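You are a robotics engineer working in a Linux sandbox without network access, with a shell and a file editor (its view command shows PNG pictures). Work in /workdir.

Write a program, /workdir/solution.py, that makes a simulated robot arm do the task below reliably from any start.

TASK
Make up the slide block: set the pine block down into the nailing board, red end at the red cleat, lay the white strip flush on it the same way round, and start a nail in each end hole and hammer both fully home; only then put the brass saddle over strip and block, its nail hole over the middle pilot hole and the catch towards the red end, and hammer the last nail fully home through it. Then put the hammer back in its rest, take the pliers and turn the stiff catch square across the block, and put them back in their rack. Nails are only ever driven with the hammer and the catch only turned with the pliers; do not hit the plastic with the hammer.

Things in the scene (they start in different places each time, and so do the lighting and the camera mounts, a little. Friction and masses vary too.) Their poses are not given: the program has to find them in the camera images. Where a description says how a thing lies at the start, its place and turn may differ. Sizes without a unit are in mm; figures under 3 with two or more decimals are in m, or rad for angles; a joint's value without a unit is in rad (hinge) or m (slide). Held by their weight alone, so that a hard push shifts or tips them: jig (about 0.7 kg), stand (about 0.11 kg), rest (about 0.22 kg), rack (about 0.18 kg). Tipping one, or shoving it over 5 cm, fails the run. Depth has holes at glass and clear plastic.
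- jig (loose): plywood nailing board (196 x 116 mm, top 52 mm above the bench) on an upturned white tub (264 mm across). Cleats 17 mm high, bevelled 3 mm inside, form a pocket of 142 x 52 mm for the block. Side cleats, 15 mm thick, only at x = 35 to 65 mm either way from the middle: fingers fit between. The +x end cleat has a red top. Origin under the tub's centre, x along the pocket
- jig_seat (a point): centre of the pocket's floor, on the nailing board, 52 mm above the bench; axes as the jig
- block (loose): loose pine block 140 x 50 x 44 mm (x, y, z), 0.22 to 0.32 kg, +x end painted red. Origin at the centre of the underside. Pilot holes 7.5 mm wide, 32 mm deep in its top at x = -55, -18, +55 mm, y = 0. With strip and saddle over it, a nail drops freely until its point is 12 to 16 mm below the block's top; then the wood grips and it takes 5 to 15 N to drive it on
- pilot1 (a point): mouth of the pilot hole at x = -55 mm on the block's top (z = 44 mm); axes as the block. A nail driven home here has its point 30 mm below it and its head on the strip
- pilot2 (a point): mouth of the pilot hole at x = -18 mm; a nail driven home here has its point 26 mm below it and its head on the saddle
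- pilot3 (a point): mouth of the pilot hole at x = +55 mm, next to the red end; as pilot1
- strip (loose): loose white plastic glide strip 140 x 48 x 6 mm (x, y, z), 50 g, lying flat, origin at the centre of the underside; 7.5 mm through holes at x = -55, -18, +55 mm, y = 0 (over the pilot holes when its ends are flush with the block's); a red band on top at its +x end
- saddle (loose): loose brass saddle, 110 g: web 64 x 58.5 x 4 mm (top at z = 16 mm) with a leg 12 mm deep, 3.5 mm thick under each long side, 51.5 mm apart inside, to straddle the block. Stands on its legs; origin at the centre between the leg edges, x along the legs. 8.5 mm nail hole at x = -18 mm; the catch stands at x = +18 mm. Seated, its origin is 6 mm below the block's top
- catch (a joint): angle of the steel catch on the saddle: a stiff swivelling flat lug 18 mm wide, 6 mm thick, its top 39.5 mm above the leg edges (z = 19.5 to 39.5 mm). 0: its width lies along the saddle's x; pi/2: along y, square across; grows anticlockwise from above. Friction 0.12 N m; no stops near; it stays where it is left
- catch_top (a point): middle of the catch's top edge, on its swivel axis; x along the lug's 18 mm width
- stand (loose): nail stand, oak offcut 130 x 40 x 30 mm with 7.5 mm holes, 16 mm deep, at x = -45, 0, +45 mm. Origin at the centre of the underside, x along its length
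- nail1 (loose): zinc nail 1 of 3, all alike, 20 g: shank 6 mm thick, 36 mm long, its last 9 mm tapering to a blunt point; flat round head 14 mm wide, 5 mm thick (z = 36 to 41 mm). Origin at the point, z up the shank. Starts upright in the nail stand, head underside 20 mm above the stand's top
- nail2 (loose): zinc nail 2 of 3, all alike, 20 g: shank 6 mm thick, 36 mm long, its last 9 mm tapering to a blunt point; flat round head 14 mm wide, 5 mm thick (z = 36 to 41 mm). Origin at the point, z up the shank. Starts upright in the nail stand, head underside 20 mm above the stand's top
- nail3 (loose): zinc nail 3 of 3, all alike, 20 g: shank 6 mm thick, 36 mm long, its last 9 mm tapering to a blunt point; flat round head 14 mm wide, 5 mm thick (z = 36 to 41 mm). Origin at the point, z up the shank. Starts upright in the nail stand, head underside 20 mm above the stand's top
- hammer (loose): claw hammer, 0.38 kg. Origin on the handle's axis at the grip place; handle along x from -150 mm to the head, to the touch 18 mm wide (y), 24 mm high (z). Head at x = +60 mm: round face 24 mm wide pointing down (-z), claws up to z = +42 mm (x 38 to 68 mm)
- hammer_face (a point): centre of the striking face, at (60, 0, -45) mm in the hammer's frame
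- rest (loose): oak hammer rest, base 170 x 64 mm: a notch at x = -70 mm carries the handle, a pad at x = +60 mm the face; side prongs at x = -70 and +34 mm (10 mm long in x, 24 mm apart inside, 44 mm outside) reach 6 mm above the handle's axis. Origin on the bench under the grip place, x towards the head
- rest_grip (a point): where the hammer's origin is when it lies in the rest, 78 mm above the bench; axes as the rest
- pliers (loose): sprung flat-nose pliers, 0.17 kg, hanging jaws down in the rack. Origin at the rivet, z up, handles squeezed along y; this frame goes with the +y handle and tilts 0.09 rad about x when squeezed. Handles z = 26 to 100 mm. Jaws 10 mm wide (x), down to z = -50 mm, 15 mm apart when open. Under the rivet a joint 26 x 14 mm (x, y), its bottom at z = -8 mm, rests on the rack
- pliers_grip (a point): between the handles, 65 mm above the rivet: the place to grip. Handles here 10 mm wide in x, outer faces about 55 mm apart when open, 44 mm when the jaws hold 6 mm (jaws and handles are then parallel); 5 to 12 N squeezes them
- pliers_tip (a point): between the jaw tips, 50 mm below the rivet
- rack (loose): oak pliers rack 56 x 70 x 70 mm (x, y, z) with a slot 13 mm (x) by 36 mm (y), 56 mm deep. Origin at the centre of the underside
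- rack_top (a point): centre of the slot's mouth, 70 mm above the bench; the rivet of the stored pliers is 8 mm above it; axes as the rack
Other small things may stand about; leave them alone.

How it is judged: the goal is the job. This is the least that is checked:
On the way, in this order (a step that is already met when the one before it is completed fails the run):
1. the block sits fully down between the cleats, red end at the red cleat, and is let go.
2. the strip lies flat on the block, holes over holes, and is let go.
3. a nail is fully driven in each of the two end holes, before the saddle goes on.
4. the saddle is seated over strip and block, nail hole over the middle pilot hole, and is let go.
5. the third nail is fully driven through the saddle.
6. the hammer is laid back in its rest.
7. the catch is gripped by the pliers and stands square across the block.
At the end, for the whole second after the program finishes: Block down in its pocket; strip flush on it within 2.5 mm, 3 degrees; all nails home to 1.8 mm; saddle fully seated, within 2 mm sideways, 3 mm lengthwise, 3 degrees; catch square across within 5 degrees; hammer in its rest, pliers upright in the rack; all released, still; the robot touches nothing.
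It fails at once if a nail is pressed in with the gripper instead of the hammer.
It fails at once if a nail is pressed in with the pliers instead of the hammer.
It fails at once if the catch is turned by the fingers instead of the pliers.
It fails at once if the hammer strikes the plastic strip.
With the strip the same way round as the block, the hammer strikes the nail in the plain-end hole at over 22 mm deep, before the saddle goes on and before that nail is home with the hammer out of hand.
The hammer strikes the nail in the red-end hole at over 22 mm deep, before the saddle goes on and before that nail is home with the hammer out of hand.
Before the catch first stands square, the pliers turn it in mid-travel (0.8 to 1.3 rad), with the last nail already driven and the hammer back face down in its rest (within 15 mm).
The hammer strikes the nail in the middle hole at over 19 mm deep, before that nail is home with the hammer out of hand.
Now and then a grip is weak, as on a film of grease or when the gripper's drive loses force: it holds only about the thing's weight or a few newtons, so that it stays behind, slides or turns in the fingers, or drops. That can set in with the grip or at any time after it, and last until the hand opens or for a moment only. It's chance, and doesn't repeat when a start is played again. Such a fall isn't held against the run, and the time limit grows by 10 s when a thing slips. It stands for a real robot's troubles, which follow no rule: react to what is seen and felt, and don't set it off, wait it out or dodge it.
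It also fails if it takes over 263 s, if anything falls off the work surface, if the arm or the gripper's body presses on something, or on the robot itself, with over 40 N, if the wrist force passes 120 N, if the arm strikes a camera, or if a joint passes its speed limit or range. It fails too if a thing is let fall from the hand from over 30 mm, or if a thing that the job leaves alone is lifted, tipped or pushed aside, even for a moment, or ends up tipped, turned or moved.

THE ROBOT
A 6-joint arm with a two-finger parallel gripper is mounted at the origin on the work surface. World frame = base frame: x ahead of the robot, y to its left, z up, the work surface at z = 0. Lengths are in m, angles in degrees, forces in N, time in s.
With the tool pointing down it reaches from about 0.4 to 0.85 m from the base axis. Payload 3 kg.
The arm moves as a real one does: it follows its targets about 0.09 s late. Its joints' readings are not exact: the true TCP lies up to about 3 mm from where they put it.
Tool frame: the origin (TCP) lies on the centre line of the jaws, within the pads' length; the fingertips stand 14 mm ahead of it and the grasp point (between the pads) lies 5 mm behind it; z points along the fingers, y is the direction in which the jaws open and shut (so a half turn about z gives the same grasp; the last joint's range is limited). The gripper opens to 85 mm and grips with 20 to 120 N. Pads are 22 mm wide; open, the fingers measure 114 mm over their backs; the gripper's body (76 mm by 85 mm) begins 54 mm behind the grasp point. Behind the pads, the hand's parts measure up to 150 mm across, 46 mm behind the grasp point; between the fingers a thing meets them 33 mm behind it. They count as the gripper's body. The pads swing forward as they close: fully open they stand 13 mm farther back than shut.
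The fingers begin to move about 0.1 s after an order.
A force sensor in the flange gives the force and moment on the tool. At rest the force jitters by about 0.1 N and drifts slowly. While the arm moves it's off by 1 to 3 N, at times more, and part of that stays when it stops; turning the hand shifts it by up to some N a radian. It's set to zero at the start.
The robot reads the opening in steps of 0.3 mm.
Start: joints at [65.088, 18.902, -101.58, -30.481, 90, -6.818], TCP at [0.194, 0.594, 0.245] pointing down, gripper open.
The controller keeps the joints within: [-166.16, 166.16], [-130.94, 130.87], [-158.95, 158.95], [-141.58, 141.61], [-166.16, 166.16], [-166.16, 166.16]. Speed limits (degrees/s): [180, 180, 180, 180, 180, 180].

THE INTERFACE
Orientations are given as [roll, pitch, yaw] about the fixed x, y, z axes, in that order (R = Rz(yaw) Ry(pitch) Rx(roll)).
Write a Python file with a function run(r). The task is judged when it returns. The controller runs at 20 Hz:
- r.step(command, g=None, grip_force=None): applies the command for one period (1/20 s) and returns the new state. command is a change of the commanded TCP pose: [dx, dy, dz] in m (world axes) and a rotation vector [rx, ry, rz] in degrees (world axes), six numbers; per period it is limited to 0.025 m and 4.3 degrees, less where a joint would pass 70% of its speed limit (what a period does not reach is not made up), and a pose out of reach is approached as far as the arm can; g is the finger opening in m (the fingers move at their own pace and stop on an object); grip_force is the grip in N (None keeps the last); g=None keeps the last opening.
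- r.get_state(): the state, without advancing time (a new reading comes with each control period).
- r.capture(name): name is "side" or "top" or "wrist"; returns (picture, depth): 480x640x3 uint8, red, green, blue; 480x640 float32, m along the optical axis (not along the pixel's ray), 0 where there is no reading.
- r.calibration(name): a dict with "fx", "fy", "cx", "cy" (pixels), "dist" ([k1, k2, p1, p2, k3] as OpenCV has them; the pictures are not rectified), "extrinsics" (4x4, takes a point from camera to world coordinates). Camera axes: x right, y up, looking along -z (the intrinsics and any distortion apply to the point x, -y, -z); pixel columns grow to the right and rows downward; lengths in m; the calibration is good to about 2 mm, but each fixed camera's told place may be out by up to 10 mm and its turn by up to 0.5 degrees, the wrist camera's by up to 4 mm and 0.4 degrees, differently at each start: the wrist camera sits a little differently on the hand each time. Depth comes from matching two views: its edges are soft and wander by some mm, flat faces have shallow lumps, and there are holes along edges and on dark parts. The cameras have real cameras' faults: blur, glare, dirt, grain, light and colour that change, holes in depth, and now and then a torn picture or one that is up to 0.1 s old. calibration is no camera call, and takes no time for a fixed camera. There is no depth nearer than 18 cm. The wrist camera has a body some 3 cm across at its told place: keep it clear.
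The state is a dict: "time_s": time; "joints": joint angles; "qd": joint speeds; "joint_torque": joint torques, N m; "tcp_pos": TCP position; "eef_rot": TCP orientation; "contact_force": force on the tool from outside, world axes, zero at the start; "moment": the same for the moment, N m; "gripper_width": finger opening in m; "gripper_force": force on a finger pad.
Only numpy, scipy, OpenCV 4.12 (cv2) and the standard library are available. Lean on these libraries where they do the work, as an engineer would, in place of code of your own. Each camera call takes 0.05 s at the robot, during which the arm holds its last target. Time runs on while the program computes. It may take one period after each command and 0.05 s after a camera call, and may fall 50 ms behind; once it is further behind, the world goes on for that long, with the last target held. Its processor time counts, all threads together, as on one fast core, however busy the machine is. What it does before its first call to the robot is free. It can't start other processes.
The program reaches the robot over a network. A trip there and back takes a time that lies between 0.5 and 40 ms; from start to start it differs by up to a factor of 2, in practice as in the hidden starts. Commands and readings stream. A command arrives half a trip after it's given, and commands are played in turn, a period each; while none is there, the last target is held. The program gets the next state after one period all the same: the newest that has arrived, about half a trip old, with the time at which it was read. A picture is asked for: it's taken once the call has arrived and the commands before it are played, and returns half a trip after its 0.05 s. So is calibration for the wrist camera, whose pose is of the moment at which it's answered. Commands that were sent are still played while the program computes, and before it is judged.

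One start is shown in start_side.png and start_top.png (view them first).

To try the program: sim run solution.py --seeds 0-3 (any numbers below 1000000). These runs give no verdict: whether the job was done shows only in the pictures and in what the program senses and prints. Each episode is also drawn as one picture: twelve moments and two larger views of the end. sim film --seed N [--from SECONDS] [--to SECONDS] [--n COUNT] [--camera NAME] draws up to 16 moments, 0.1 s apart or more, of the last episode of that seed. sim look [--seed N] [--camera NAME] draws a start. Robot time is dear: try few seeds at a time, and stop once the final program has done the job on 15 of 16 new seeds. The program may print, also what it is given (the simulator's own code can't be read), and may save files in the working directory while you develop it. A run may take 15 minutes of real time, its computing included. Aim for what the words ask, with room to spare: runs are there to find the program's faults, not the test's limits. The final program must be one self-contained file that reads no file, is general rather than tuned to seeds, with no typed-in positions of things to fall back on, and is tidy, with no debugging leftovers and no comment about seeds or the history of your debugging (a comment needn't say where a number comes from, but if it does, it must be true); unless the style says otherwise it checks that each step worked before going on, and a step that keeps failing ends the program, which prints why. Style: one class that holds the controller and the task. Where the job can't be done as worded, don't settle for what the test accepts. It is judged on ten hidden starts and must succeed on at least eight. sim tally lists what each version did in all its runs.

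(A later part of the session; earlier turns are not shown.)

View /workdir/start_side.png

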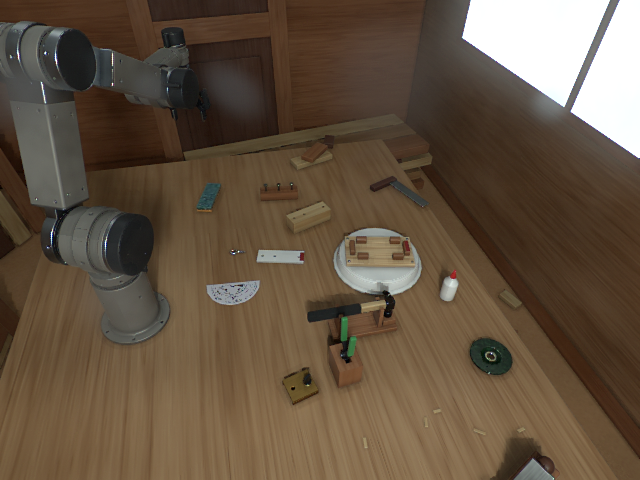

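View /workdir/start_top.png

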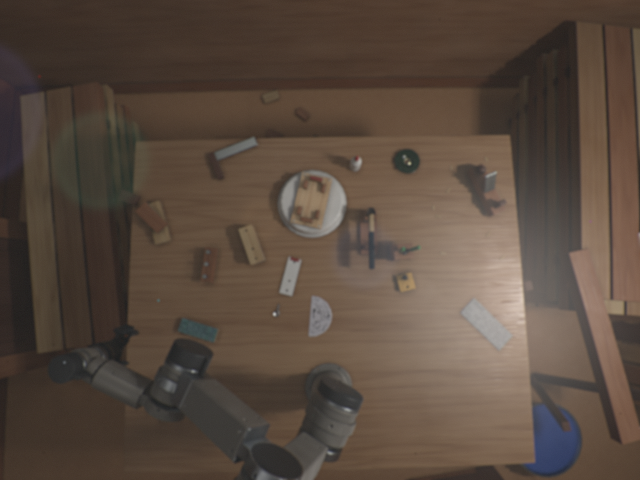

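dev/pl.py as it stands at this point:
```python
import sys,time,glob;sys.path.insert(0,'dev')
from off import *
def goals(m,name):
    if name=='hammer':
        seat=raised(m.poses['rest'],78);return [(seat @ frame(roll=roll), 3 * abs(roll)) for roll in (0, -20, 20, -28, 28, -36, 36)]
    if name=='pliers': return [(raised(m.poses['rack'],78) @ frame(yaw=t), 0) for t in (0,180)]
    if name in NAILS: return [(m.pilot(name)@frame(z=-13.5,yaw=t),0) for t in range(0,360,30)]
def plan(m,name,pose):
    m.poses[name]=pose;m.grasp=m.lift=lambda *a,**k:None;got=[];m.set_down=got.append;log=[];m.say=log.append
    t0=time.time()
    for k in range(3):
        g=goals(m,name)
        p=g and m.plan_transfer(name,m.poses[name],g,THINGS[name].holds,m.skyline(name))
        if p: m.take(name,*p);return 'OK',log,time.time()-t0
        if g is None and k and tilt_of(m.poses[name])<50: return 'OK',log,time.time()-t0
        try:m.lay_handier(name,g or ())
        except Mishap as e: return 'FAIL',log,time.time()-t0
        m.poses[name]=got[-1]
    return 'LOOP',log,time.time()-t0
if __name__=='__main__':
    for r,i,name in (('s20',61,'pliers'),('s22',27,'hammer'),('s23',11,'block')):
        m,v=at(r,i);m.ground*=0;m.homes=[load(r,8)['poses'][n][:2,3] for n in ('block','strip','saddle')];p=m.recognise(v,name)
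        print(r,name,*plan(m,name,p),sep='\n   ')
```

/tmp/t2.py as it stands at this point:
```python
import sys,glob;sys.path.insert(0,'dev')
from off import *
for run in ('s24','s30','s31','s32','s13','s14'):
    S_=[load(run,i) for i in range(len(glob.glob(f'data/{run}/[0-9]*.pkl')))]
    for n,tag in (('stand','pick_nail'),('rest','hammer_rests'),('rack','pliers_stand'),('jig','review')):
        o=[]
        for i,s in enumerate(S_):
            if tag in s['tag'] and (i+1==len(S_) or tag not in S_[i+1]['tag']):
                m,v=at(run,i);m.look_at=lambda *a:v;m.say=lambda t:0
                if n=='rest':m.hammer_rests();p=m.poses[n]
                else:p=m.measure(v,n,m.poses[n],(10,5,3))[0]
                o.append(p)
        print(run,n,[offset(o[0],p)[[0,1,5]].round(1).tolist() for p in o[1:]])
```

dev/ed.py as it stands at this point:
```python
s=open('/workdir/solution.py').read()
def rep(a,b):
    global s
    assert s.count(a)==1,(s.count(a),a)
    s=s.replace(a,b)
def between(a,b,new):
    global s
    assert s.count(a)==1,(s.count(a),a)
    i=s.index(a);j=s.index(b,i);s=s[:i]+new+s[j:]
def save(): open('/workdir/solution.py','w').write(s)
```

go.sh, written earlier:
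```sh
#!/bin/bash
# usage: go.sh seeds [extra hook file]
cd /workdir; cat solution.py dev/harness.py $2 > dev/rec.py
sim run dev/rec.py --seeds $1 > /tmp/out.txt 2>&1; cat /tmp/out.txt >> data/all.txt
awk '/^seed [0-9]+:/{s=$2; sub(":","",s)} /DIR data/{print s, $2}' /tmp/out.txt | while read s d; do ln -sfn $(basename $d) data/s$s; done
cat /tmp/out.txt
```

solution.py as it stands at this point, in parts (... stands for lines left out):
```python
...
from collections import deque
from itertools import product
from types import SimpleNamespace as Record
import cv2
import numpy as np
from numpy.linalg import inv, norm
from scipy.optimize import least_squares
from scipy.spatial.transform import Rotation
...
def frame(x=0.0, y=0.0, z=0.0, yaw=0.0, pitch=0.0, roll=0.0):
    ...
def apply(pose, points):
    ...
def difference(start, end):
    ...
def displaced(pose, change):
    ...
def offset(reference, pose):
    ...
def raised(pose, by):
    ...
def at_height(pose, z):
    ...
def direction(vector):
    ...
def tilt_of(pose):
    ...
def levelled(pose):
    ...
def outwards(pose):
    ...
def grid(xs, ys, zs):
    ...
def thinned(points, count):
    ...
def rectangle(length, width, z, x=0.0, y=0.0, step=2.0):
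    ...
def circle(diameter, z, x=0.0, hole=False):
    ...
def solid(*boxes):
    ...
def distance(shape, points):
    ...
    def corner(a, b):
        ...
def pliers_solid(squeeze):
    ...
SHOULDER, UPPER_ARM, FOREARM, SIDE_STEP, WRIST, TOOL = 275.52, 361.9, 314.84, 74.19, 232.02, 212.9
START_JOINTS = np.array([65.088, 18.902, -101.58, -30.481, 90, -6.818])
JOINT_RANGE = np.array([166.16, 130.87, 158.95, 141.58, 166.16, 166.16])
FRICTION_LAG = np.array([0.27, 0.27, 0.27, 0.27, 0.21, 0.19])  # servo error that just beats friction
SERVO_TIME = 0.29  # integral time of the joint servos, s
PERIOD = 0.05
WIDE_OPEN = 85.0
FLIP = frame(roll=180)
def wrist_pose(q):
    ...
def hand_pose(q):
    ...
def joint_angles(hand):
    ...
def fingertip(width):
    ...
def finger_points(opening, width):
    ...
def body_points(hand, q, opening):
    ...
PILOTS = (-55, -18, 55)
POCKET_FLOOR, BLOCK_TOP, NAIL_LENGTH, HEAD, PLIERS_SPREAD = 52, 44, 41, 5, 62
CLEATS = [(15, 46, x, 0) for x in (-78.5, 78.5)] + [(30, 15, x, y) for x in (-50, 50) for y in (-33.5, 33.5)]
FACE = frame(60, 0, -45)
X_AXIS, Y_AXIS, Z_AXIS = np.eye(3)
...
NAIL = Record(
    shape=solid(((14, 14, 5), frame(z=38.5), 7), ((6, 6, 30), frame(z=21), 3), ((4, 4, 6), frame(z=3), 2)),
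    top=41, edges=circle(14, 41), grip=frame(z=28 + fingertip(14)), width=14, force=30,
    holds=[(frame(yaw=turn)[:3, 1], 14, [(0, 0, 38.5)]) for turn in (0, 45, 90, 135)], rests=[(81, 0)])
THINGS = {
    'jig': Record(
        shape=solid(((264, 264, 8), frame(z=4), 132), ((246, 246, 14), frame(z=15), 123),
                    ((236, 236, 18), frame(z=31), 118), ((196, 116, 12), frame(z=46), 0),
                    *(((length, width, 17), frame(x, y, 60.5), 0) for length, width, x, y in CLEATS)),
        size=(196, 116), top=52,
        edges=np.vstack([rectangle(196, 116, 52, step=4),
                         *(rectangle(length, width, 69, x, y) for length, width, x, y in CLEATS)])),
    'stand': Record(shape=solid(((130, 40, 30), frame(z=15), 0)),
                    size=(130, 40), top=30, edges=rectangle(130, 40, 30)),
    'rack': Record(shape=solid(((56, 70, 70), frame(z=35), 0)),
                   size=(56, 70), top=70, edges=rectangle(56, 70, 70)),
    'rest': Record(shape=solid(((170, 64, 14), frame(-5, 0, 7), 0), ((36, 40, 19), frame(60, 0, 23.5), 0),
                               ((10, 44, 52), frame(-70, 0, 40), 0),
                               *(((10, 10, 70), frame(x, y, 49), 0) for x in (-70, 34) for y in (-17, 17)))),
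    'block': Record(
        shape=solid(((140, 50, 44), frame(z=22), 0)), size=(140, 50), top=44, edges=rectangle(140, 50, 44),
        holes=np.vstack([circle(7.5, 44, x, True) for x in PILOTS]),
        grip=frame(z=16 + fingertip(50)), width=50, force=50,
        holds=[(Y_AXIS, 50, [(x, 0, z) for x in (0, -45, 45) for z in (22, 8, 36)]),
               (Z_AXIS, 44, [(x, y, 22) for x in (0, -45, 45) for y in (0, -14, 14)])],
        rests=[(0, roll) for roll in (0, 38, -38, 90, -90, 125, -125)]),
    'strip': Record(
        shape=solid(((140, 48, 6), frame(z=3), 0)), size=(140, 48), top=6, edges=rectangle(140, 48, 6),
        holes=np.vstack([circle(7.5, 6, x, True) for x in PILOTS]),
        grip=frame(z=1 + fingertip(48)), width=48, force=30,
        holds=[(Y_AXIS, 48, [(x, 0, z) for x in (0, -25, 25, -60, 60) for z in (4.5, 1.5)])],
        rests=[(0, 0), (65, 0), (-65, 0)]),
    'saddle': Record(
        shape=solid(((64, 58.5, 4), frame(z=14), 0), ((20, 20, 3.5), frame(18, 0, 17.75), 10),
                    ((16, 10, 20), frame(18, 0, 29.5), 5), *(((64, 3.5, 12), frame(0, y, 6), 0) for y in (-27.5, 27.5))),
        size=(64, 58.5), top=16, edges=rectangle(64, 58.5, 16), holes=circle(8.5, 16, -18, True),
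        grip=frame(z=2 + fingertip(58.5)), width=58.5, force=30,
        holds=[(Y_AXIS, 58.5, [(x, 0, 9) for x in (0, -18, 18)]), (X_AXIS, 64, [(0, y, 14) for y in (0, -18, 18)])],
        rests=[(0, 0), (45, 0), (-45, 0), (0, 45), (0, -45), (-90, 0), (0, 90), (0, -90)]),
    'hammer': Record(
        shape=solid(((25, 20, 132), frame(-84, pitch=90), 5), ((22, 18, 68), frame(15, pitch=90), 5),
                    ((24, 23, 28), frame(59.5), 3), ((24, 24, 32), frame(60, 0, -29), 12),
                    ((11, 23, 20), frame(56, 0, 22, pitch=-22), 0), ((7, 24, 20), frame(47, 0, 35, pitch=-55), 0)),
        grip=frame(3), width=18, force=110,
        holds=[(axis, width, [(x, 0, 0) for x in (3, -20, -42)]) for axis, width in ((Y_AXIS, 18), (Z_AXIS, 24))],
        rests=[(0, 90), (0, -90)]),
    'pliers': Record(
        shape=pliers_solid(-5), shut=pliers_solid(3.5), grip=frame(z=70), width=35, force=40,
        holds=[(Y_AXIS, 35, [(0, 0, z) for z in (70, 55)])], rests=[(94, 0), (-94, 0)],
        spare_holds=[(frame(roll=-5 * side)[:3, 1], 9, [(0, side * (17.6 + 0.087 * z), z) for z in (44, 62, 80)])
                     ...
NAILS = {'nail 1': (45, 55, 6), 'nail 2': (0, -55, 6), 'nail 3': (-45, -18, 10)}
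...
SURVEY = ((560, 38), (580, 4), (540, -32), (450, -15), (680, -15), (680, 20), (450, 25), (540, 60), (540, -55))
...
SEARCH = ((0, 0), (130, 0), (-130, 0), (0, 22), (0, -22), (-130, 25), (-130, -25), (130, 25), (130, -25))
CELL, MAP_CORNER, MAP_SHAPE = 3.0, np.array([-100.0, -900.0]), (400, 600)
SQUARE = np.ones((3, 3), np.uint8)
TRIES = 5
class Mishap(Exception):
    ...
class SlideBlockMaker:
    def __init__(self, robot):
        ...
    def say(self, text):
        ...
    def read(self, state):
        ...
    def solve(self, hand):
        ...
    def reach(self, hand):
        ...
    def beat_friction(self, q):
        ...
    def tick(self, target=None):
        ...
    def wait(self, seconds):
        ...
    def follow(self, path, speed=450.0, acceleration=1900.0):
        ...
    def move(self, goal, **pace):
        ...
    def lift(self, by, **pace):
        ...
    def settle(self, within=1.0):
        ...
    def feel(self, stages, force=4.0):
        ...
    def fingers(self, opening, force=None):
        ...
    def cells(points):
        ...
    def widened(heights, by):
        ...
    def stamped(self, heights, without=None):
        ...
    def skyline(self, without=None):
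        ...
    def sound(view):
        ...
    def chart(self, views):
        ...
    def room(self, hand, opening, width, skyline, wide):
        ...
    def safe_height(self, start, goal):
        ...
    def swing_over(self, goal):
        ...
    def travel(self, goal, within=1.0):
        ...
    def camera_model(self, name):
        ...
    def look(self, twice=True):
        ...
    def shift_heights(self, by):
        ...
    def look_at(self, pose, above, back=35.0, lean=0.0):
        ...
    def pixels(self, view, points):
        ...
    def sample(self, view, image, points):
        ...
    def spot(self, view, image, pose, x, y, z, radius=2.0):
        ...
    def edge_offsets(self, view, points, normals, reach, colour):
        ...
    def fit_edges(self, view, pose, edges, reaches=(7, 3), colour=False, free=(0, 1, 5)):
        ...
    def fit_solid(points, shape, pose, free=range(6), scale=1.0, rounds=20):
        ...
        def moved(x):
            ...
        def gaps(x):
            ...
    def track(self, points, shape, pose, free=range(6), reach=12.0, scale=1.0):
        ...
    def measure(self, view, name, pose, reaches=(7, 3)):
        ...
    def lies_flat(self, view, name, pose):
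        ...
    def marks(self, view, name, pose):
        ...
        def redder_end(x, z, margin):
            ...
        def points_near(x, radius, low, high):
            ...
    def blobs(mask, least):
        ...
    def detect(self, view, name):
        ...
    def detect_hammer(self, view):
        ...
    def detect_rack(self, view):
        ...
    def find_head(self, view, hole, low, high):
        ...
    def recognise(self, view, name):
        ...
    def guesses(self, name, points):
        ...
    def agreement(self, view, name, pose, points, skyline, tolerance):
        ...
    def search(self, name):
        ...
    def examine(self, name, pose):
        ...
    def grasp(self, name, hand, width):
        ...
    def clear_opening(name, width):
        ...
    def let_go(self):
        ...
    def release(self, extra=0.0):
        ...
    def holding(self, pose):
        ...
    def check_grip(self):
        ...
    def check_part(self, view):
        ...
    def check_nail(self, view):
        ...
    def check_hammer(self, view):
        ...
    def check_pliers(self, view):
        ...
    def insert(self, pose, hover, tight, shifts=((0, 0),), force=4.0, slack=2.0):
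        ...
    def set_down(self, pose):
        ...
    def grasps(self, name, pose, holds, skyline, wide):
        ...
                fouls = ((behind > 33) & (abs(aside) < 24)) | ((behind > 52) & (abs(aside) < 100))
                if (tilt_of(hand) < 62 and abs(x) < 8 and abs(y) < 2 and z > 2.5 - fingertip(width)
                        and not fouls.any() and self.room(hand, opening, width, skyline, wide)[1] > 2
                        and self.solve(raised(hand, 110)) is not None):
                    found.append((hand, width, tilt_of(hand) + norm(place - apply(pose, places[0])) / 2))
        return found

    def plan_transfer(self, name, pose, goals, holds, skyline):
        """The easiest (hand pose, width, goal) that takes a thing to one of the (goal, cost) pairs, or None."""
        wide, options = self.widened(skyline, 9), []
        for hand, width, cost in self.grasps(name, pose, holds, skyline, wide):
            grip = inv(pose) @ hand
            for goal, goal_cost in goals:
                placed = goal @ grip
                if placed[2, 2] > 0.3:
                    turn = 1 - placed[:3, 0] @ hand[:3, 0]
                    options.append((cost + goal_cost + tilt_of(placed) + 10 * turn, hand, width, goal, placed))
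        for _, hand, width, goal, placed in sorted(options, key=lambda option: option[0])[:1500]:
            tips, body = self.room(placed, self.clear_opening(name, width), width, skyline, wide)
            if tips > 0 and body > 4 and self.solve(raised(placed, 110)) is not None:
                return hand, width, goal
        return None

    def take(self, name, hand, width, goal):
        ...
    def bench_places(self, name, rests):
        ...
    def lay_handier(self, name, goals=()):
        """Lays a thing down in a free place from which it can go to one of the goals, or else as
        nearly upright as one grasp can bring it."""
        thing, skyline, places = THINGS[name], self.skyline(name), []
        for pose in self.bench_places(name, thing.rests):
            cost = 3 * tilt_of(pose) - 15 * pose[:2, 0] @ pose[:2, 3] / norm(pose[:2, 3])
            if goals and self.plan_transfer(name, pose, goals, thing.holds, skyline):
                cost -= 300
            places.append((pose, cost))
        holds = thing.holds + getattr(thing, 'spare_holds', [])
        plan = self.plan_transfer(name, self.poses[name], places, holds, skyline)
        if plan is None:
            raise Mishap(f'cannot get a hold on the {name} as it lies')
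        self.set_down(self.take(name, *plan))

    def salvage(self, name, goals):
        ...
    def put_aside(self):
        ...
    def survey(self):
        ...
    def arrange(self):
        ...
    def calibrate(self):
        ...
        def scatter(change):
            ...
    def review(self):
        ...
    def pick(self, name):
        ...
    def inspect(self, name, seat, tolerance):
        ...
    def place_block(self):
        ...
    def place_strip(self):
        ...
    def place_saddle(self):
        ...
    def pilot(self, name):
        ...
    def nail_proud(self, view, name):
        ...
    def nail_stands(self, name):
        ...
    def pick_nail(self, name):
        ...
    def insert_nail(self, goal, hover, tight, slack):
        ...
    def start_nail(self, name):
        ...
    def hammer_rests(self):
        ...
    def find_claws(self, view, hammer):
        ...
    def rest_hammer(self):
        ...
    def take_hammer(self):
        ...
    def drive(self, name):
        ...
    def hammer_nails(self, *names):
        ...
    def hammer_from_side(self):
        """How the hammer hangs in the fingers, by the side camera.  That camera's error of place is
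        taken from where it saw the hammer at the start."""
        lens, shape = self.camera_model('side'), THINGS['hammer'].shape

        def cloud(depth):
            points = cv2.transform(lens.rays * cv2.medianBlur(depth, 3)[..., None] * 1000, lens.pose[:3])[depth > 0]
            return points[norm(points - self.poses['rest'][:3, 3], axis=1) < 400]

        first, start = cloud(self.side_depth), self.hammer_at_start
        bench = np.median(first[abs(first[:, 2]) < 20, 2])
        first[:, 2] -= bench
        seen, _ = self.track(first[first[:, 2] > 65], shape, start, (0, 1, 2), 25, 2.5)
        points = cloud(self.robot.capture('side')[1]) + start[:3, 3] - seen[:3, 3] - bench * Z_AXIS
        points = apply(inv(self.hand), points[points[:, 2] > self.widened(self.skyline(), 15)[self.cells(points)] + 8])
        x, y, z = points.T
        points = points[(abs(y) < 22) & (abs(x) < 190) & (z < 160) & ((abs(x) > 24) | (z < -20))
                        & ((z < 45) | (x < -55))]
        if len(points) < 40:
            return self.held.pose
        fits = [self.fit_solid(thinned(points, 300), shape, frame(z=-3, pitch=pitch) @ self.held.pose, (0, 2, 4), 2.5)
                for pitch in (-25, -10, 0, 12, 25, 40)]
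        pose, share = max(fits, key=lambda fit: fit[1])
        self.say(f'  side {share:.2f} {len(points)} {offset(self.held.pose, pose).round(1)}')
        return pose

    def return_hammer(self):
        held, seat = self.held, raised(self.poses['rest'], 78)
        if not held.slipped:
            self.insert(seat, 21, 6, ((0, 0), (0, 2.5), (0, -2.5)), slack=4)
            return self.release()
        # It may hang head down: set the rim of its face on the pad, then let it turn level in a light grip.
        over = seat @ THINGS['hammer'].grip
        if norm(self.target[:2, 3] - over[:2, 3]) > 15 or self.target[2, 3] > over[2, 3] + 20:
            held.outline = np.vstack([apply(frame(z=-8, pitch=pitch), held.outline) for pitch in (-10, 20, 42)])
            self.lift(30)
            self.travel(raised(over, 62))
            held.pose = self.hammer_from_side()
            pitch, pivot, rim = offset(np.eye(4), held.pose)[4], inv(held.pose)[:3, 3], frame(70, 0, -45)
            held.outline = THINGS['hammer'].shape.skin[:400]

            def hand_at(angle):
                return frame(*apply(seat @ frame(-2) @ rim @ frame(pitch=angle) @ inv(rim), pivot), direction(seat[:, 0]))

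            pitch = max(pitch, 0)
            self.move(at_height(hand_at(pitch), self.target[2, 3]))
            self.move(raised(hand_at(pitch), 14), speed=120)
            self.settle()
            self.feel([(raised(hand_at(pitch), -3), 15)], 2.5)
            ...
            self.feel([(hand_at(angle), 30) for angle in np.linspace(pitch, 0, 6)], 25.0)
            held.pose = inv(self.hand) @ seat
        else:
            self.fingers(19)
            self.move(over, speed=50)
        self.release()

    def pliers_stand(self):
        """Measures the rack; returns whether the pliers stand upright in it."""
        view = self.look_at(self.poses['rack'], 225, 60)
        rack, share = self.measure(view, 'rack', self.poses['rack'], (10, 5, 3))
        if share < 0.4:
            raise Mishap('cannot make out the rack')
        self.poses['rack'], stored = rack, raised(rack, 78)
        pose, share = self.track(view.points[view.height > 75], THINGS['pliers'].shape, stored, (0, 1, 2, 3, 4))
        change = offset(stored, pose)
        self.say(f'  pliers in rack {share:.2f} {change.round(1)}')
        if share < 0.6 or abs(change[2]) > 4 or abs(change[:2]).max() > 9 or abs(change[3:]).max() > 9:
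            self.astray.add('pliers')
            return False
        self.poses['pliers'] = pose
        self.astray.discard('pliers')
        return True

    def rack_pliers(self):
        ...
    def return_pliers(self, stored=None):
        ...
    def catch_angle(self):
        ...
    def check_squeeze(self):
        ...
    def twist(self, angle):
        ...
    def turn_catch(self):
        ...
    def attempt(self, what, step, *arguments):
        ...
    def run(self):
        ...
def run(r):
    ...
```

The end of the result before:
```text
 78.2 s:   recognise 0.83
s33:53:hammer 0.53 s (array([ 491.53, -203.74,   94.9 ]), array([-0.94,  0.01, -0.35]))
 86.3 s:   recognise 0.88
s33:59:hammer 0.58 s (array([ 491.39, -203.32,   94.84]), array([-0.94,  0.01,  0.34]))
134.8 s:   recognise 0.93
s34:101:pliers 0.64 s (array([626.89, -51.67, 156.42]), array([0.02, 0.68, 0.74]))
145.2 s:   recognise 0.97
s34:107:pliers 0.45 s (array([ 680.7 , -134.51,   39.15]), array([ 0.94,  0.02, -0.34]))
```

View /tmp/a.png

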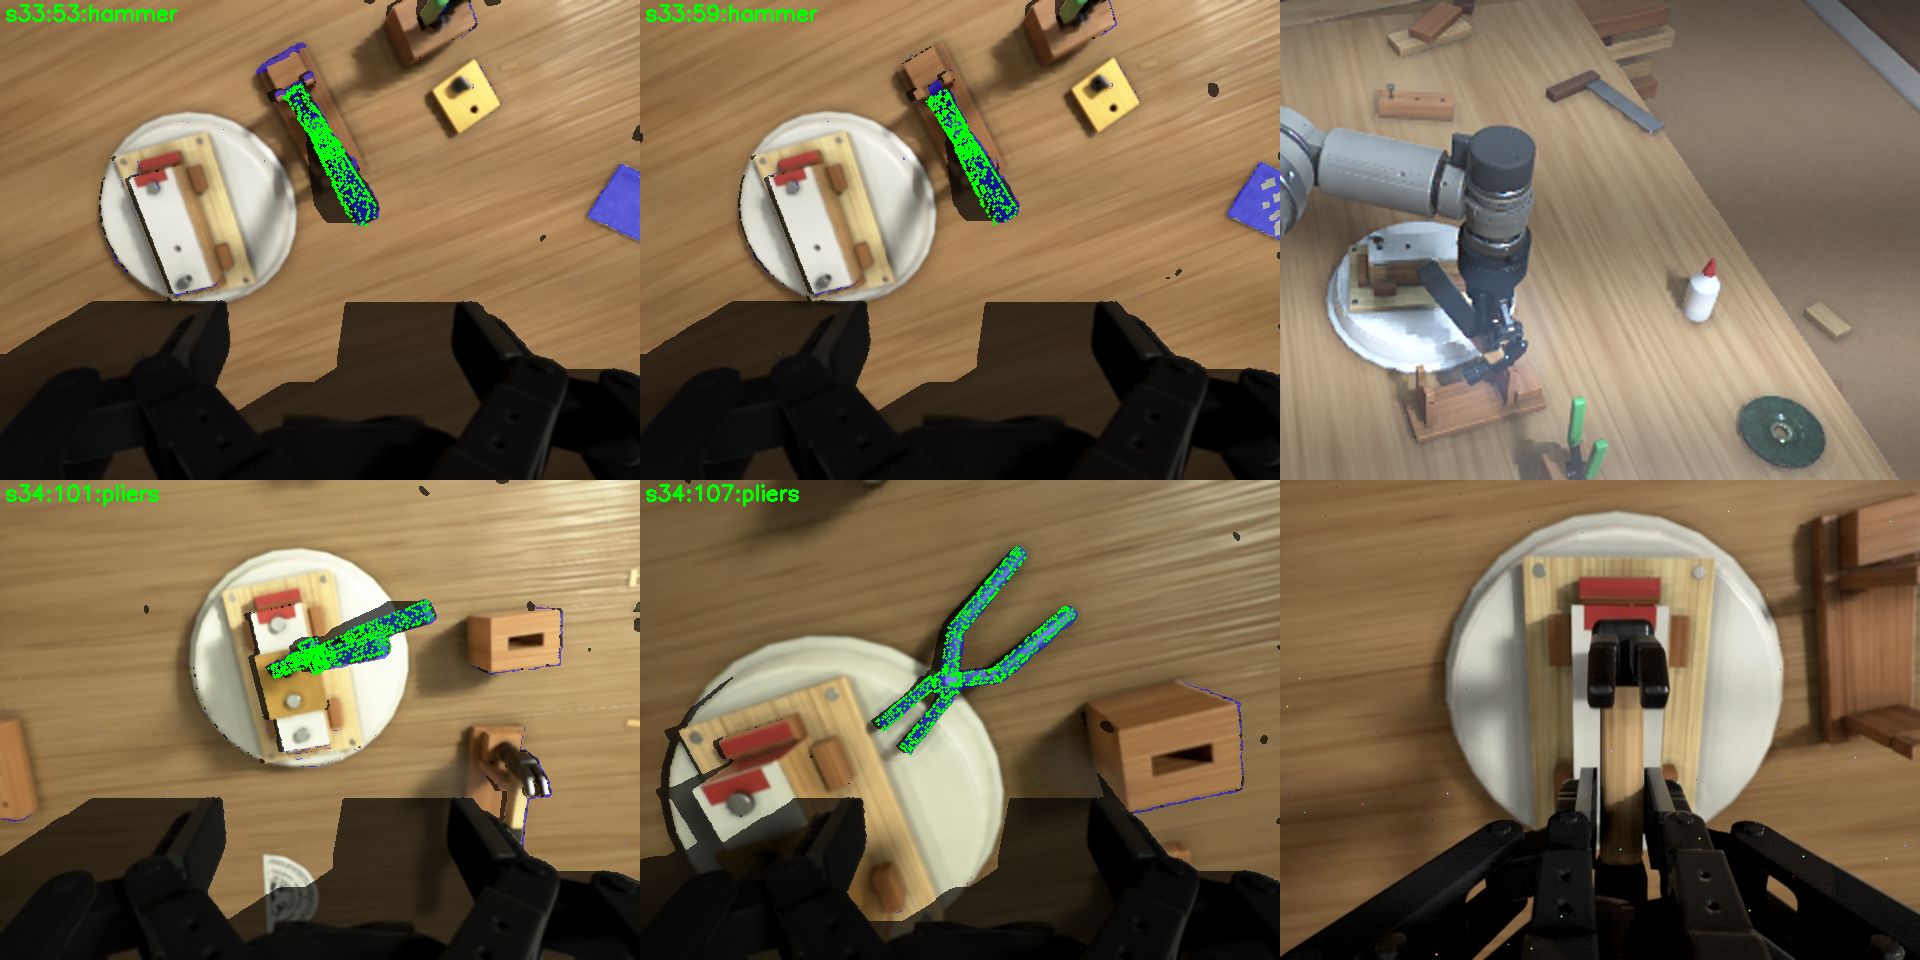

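```bash
cd /workdir && cat > /tmp/t2.py <<'E'
import sys;sys.path.insert(0,'dev')
from pl import *
name='pliers';m,v=at('s34',107);m.homes=[load('s34',16)['poses'][n][:2,3] for n in ('block','strip','saddle')];pose=m.recognise(v,name)
sky=m.skyline(name);wide=m.widened(sky,9);T=THINGS[name]
G=m.grasps(name,pose,T.holds+T.spare_holds,sky,wide);print([(w,round(tilt_of(h)),offset(pose,h)[:3].round().tolist()) for h,w,c in G])
P=m.bench_places(name,T.rests);print(len(P),m.homes, m.ground.max())
for h,w,c in G[:40:4]:
    pl=[g@inv(pose)@h for g in P];print(w,round(tilt_of(h)),[ (round(tilt_of(p)),np.round(m.room(p,m.clear_opening(name,w),w,sky,wide),1).tolist()) for p in pl if tilt_of(p)<70][:3])
E
python3 /tmp/t2.py
```

```text
145.2 s:   recognise 0.97
[(35, 1, [0.0, 0.0, 70.0]), (35, 15, [1.0, 0.0, 70.0]), (35, 30, [3.0, 0.0, 69.0]), (35, 1, [0.0, 0.0, 55.0]), (35, 15, [0.0, 0.0, 55.0]), (35, 30, [0.0, 0.0, 55.0]), (35, 1, [0.0, 0.0, 70.0]), (35, 15, [1.0, 0.0, 70.0]), (35, 30, [3.0, 0.0, 69.0]), (35, 1, [0.0, 0.0, 55.0]), (35, 15, [0.0, 0.0, 55.0]), (35, 30, [0.0, 0.0, 55.0]), (9, 3, [1.0, 21.0, 44.0]), (9, 15, [1.0, 21.0, 44.0]), (9, 3, [1.0, 23.0, 62.0]), (9, 15, [5.0, 25.0, 78.0]), (9, 30, [7.0, 25.0, 78.0]), (9, 3, [1.0, 21.0, 44.0]), (9, 15, [1.0, 21.0, 44.0]), (9, 3, [1.0, 23.0, 62.0]), (9, 15, [5.0, 25.0, 78.0]), (9, 30, [7.0, 25.0, 78.0]), (9, 1, [1.0, -21.0, 44.0]), (9, 15, [1.0, -21.0, 44.0]), (9, 30, [1.0, -21.0, 44.0]), (9, 1, [1.0, -23.0, 62.0]), (9, 15, [1.0, -23.0, 62.0]), (9, 30, [1.0, -23.0, 62.0]), (9, 1, [3.0, -24.0, 79.0]), (9, 15, [6.0, -24.0, 78.0]), (9, 30, [7.0, -24.0, 78.0]), (9, 1, [1.0, -21.0, 44.0]), (9, 15, [1.0, -21.0, 44.0]), (9, 30, [1.0, -21.0, 44.0]), (9, 1, [1.0, -23.0, 62.0]), (9, 15, [1.0, -23.0, 62.0]), (9, 30, [1.0, -23.0, 62.0]), (9, 1, [3.0, -24.0, 79.0]), (9, 15, [6.0, -24.0, 78.0]), (9, 30, [7.0, -24.0, 78.0])]
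72 [array([596.55, 238.61]), array([422.93, 201.03]), array([ 567.84, -383.51])] 26.1875
35 1 [(16, [-6.8, 52.0]), (16, [-6.8, 52.0]), (16, [-6.8, 52.0])]
35 15 [(1, [-3.4, 59.5]), (1, [-3.4, 59.5]), (1, [-3.4, 59.5])]
35 30 [(14, [-inf, -inf]), (14, [-4.0, 55.3]), (14, [-4.0, 55.3])]
9 3 [(15, [-5.1, 54.7]), (15, [-5.1, 54.7]), (15, [-5.1, 54.7])]
9 30 [(15, [-2.0, 58.2]), (15, [-2.0, 58.2]), (15, [-2.0, 29.0])]
9 15 [(1, [-inf, -inf]), (1, [-1.0, 63.0]), (1, [-1.0, 33.9])]
9 30 [(14, [-5.0, 55.3]), (14, [-5.0, 55.3]), (14, [-5.0, 55.3])]
9 1 [(16, [-5.5, 54.3]), (16, [-5.5, 54.3]), (16, [-5.5, 54.3])]
9 15 [(1, [-inf, -inf]), (1, [-2.8, 61.2]), (1, [-2.8, 61.2])]
9 30 [(14, [-inf, -inf]), (14, [-6.2, 53.3]), (14, [-6.2, 54.0])]
```

```bash
cd /workdir && python3 - <<'E'
import sys;sys.path.insert(0,'dev')
from ed import *
rep('''    def plan_transfer(self, name, pose, goals, holds, skyline):
        """The easiest (hand pose, width, goal) that takes a thing to one of the (goal, cost) pairs, or None."""
''','''    def plan_transfer(self, name, pose, goals, holds, skyline, drop=0.0):
        """The easiest (hand pose, width, goal) that takes a thing to one of the (goal, cost) pairs, or
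        None.  The fingertips may stop it as much as `drop` above the goal."""
''')
rep('''            if tips > 0 and body > 4 and self.solve(raised(placed, 110)) is not None:
                return hand, width, goal
''','''            if tips > -drop and body > 4 and self.solve(raised(placed, 110)) is not None:
                return hand, width, raised(goal, max(-tips, 0))
''')
rep("plan = self.plan_transfer(name, self.poses[name], places, holds, skyline)","plan = self.plan_transfer(name, self.poses[name], places, holds, skyline, 9.0)")
between("        x, y, z = points.T\n        points = points[(abs(y) < 22)","    def pliers_stand",'''        x, y, z = points.T
        points = points[(abs(y) < 22) & (abs(x) < 190) & (z < 160) & ((abs(x) > 24) | (z < -20))
                        & ((z < 45) | (x < -52))]
        if len(points) < 40:
            return self.held.pose
        gripped = inv(THINGS['hammer'].grip)
        fits = [self.fit_solid(thinned(points, 300), shape, frame(z=-3, pitch=pitch) @ gripped, (0, 2, 4), 2.5)
                for pitch in range(-25, 70, 13)]
        pose, share = max(fits, key=lambda fit: fit[1])
        self.say(f'  side {share:.2f} {len(points)} {offset(gripped, pose).round(1)}')
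        return pose if share > 0.6 else self.held.pose

    def return_hammer(self):
        held, seat = self.held, raised(self.poses['rest'], 78)
        if held.slipped and norm(self.holding(seat)[:3, 3] - self.target[:3, 3]) < 20:
            # It has hardly left the rest, and slides back into it between the loosened fingers.
            self.fingers(THINGS['hammer'].width + 1)
            self.move(self.holding(seat), speed=50)
            return self.release()
        if held.slipped:
            # It hangs head down: lean the hand until it is level, or has turned as far as it can.
            held.usual, skin = False, held.outline
            held.outline = np.vstack([apply(frame(z=-8, pitch=pitch), skin) for pitch in (0, 25, 50)])
            self.lift(30)
            for _ in range(5):
                self.travel(raised(self.holding(seat), 95), 2.0)
                before, held.pose = held.pose, self.hammer_from_side()
                if abs(offset(before, held.pose)[4]) < 3:
                    break
            held.outline, seat = skin, seat @ frame(2)
        self.insert(seat, 21, 6, ((0, 0), (0, 2.5), (0, -2.5)), slack=4)
        self.release()

''')
save()
E
cat > dev/queue.txt <<'E'
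[('hammer','drive/move/follow',22,1.85,900),('pliers','twist/follow',5,13,400)]
[('hammer','drive/swing_over/follow',12,1.75,900),('hammer','return_hammer/insert/swing_over/follow',25,2.0,4),('pliers','twist/swing_over/follow',12,32,14)]
[('hammer','drive/swing_over/follow',22,2.0,900),('nail 3','insert/swing_over/follow',21,6,6)]
E
dev/go.sh 37-39 dev/hook.py | grep -vE "hammer neck|insert .*short None|in hand|nail slide|mount|bench|block outline|recognise|room|placed"
```

```text
seed 37: ran (79.41 s, 1.27 s of it while the program computed)
  peaks (forces smoothed over 0.04 s; joint_speed as a share of its limit): {'wrist_N': 37.84, 'joint_speed': 0.55}
  printed:
    DIR data/run_224195_21535
    INJECT [['hammer', 'drive/swing_over/follow', 22, 2.0, 900], ['nail 3', 'insert/swing_over/follow', 21, 6, 6]]
      5.0 s: finding the things: done
     14.9 s: calibrating: done
     26.1 s: setting the block: done
     33.9 s: laying the strip: done
     38.7 s: starting the red end nail: the nail 1 has slipped out of the fingers
     49.0 s:   nail 1 head [ 0.8  4.2 19. ] proud 8.25
     49.0 s: starting the red end nail: done
     59.2 s:   nail 2 head [ 0.2  3.4 18.9] proud 8.06
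     59.2 s: starting the plain end nail: done
     60.8 s:   hammer 0.94 rest 0.95 1.2 0.3 -2.2 -0.0 claws True
     69.5 s:   nail 1 head [ 1.4  0.2 10.8] proud 0.02
     69.8 s: INJECT hammer at [469.  16. 197.]
     70.4 s: hammering the end nails: the hammer has turned in the fingers
     72.9 s:   side 0.90 1034 [-2.1  0.  -2.   0.  23.2  0. ]
     75.0 s:   side 0.93 774 [-8.   0.  -1.6  0.  59.1  0. ]
     75.0 s: hammering the end nails: the arm cannot reach [ 460. -314.  183.]
     76.9 s: hammering the end nails: the arm cannot reach [ 460. -314.  192.]
     77.5 s: hammering the end nails: the arm cannot reach [ 460. -314.  191.]
     78.1 s: hammering the end nails: the arm cannot reach [ 460. -314.  192.]
     78.1 s: giving up: hammering the end nails has failed 5 times
seed 38: ran (72.15 s, 0.76 s of it while the program computed)
  peaks (forces smoothed over 0.04 s; joint_speed as a share of its limit): {'wrist_N': 16.32, 'joint_speed': 0.56}
  printed:
    DIR data/run_224195_21533
    INJECT [['hammer', 'drive/move/follow', 22, 1.85, 900], ['pliers', 'twist/follow', 5, 13, 400]]
      5.1 s: finding the things: done
     15.3 s: calibrating: done
     27.7 s: setting the block: done
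     35.9 s: laying the strip: done
     47.1 s:   nail 1 head [ 0.1  3.1 20.3] proud 9.36
     47.1 s: starting the red end nail: done
     58.6 s:   nail 2 head [ 0.   2.  20.6] proud 9.73
     58.6 s: starting the plain end nail: done
     59.9 s:   hammer 0.95 rest 0.95 1.6 1.0 -0.9 0.7 claws True
     66.6 s: INJECT hammer at [ 638. -129.  154.]
     66.9 s: hammering the end nails: the hammer has turned in the fingers
     69.7 s:   side 0.86 563 [-4.7  0.  -3.2  0.  67.8  0. ]
     69.7 s: hammering the end nails: the arm cannot reach [ 417. -311.  181.]
     70.2 s: hammering the end nails: the arm cannot reach [ 417. -311.  203.]
     70.5 s: hammering the end nails: the arm cannot reach [ 417. -311.  233.]
     70.8 s: hammering the end nails: the arm cannot reach [ 417. -311.  263.]
     70.8 s: giving up: hammering the end nails has failed 5 times
seed 39: ran (69.86 s, 1.29 s of it while the program computed)
  peaks (forces smoothed over 0.04 s; joint_speed as a share of its limit): {'wrist_N': 25.01, 'joint_speed': 0.54}
  printed:
    DIR data/run_224195_21534
    INJECT [['hammer', 'drive/swing_over/follow', 12, 1.75, 900], ['hammer', 'return_hammer/insert/swing_over/follow', 25, 2.0, 4], ['pliers', 'twist/swing_over/follow', 12, 32, 14]]
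      5.1 s: finding the things: done
     15.4 s: calibrating: done
     27.1 s: setting the block: done
     36.0 s: laying the strip: done
     46.6 s:   nail 1 head [ 0.   4.4 19.7] proud 8.76
     46.6 s: starting the red end nail: done
     56.8 s:   nail 2 head [ 0.2  2.8 19.6] proud 8.59
     56.8 s: starting the plain end nail: done
     58.3 s:   hammer 0.94 rest 0.95 1.5 -0.4 0.8 -0.1 claws True
     62.3 s: INJECT hammer at [ 491. -122.  202.]
     63.0 s: hammering the end nails: the hammer has turned in the fingers
     65.5 s:   side 0.95 997 [-0.9  0.   0.5  0.  20.2  0. ]
     67.3 s:   side 0.93 801 [-5.8  0.  -0.8  0.  55.   0. ]
     67.3 s: hammering the end nails: the arm cannot reach [ 469. -226.  181.]
     67.9 s: hammering the end nails: the arm cannot reach [ 469. -226.  204.]
     68.2 s: hammering the end nails: the arm cannot reach [ 469. -226.  234.]
     68.5 s: hammering the end nails: the arm cannot reach [ 469. -226.  264.]
     68.5 s: giving up: hammering the end nails has failed 5 times
seed 37 drawn, picture: /workdir/pics/film_34_37.png
seed 38 drawn, picture: /workdir/pics/film_34_38.png
seed 39 drawn, picture: /workdir/pics/film_34_39.png
3 run
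```

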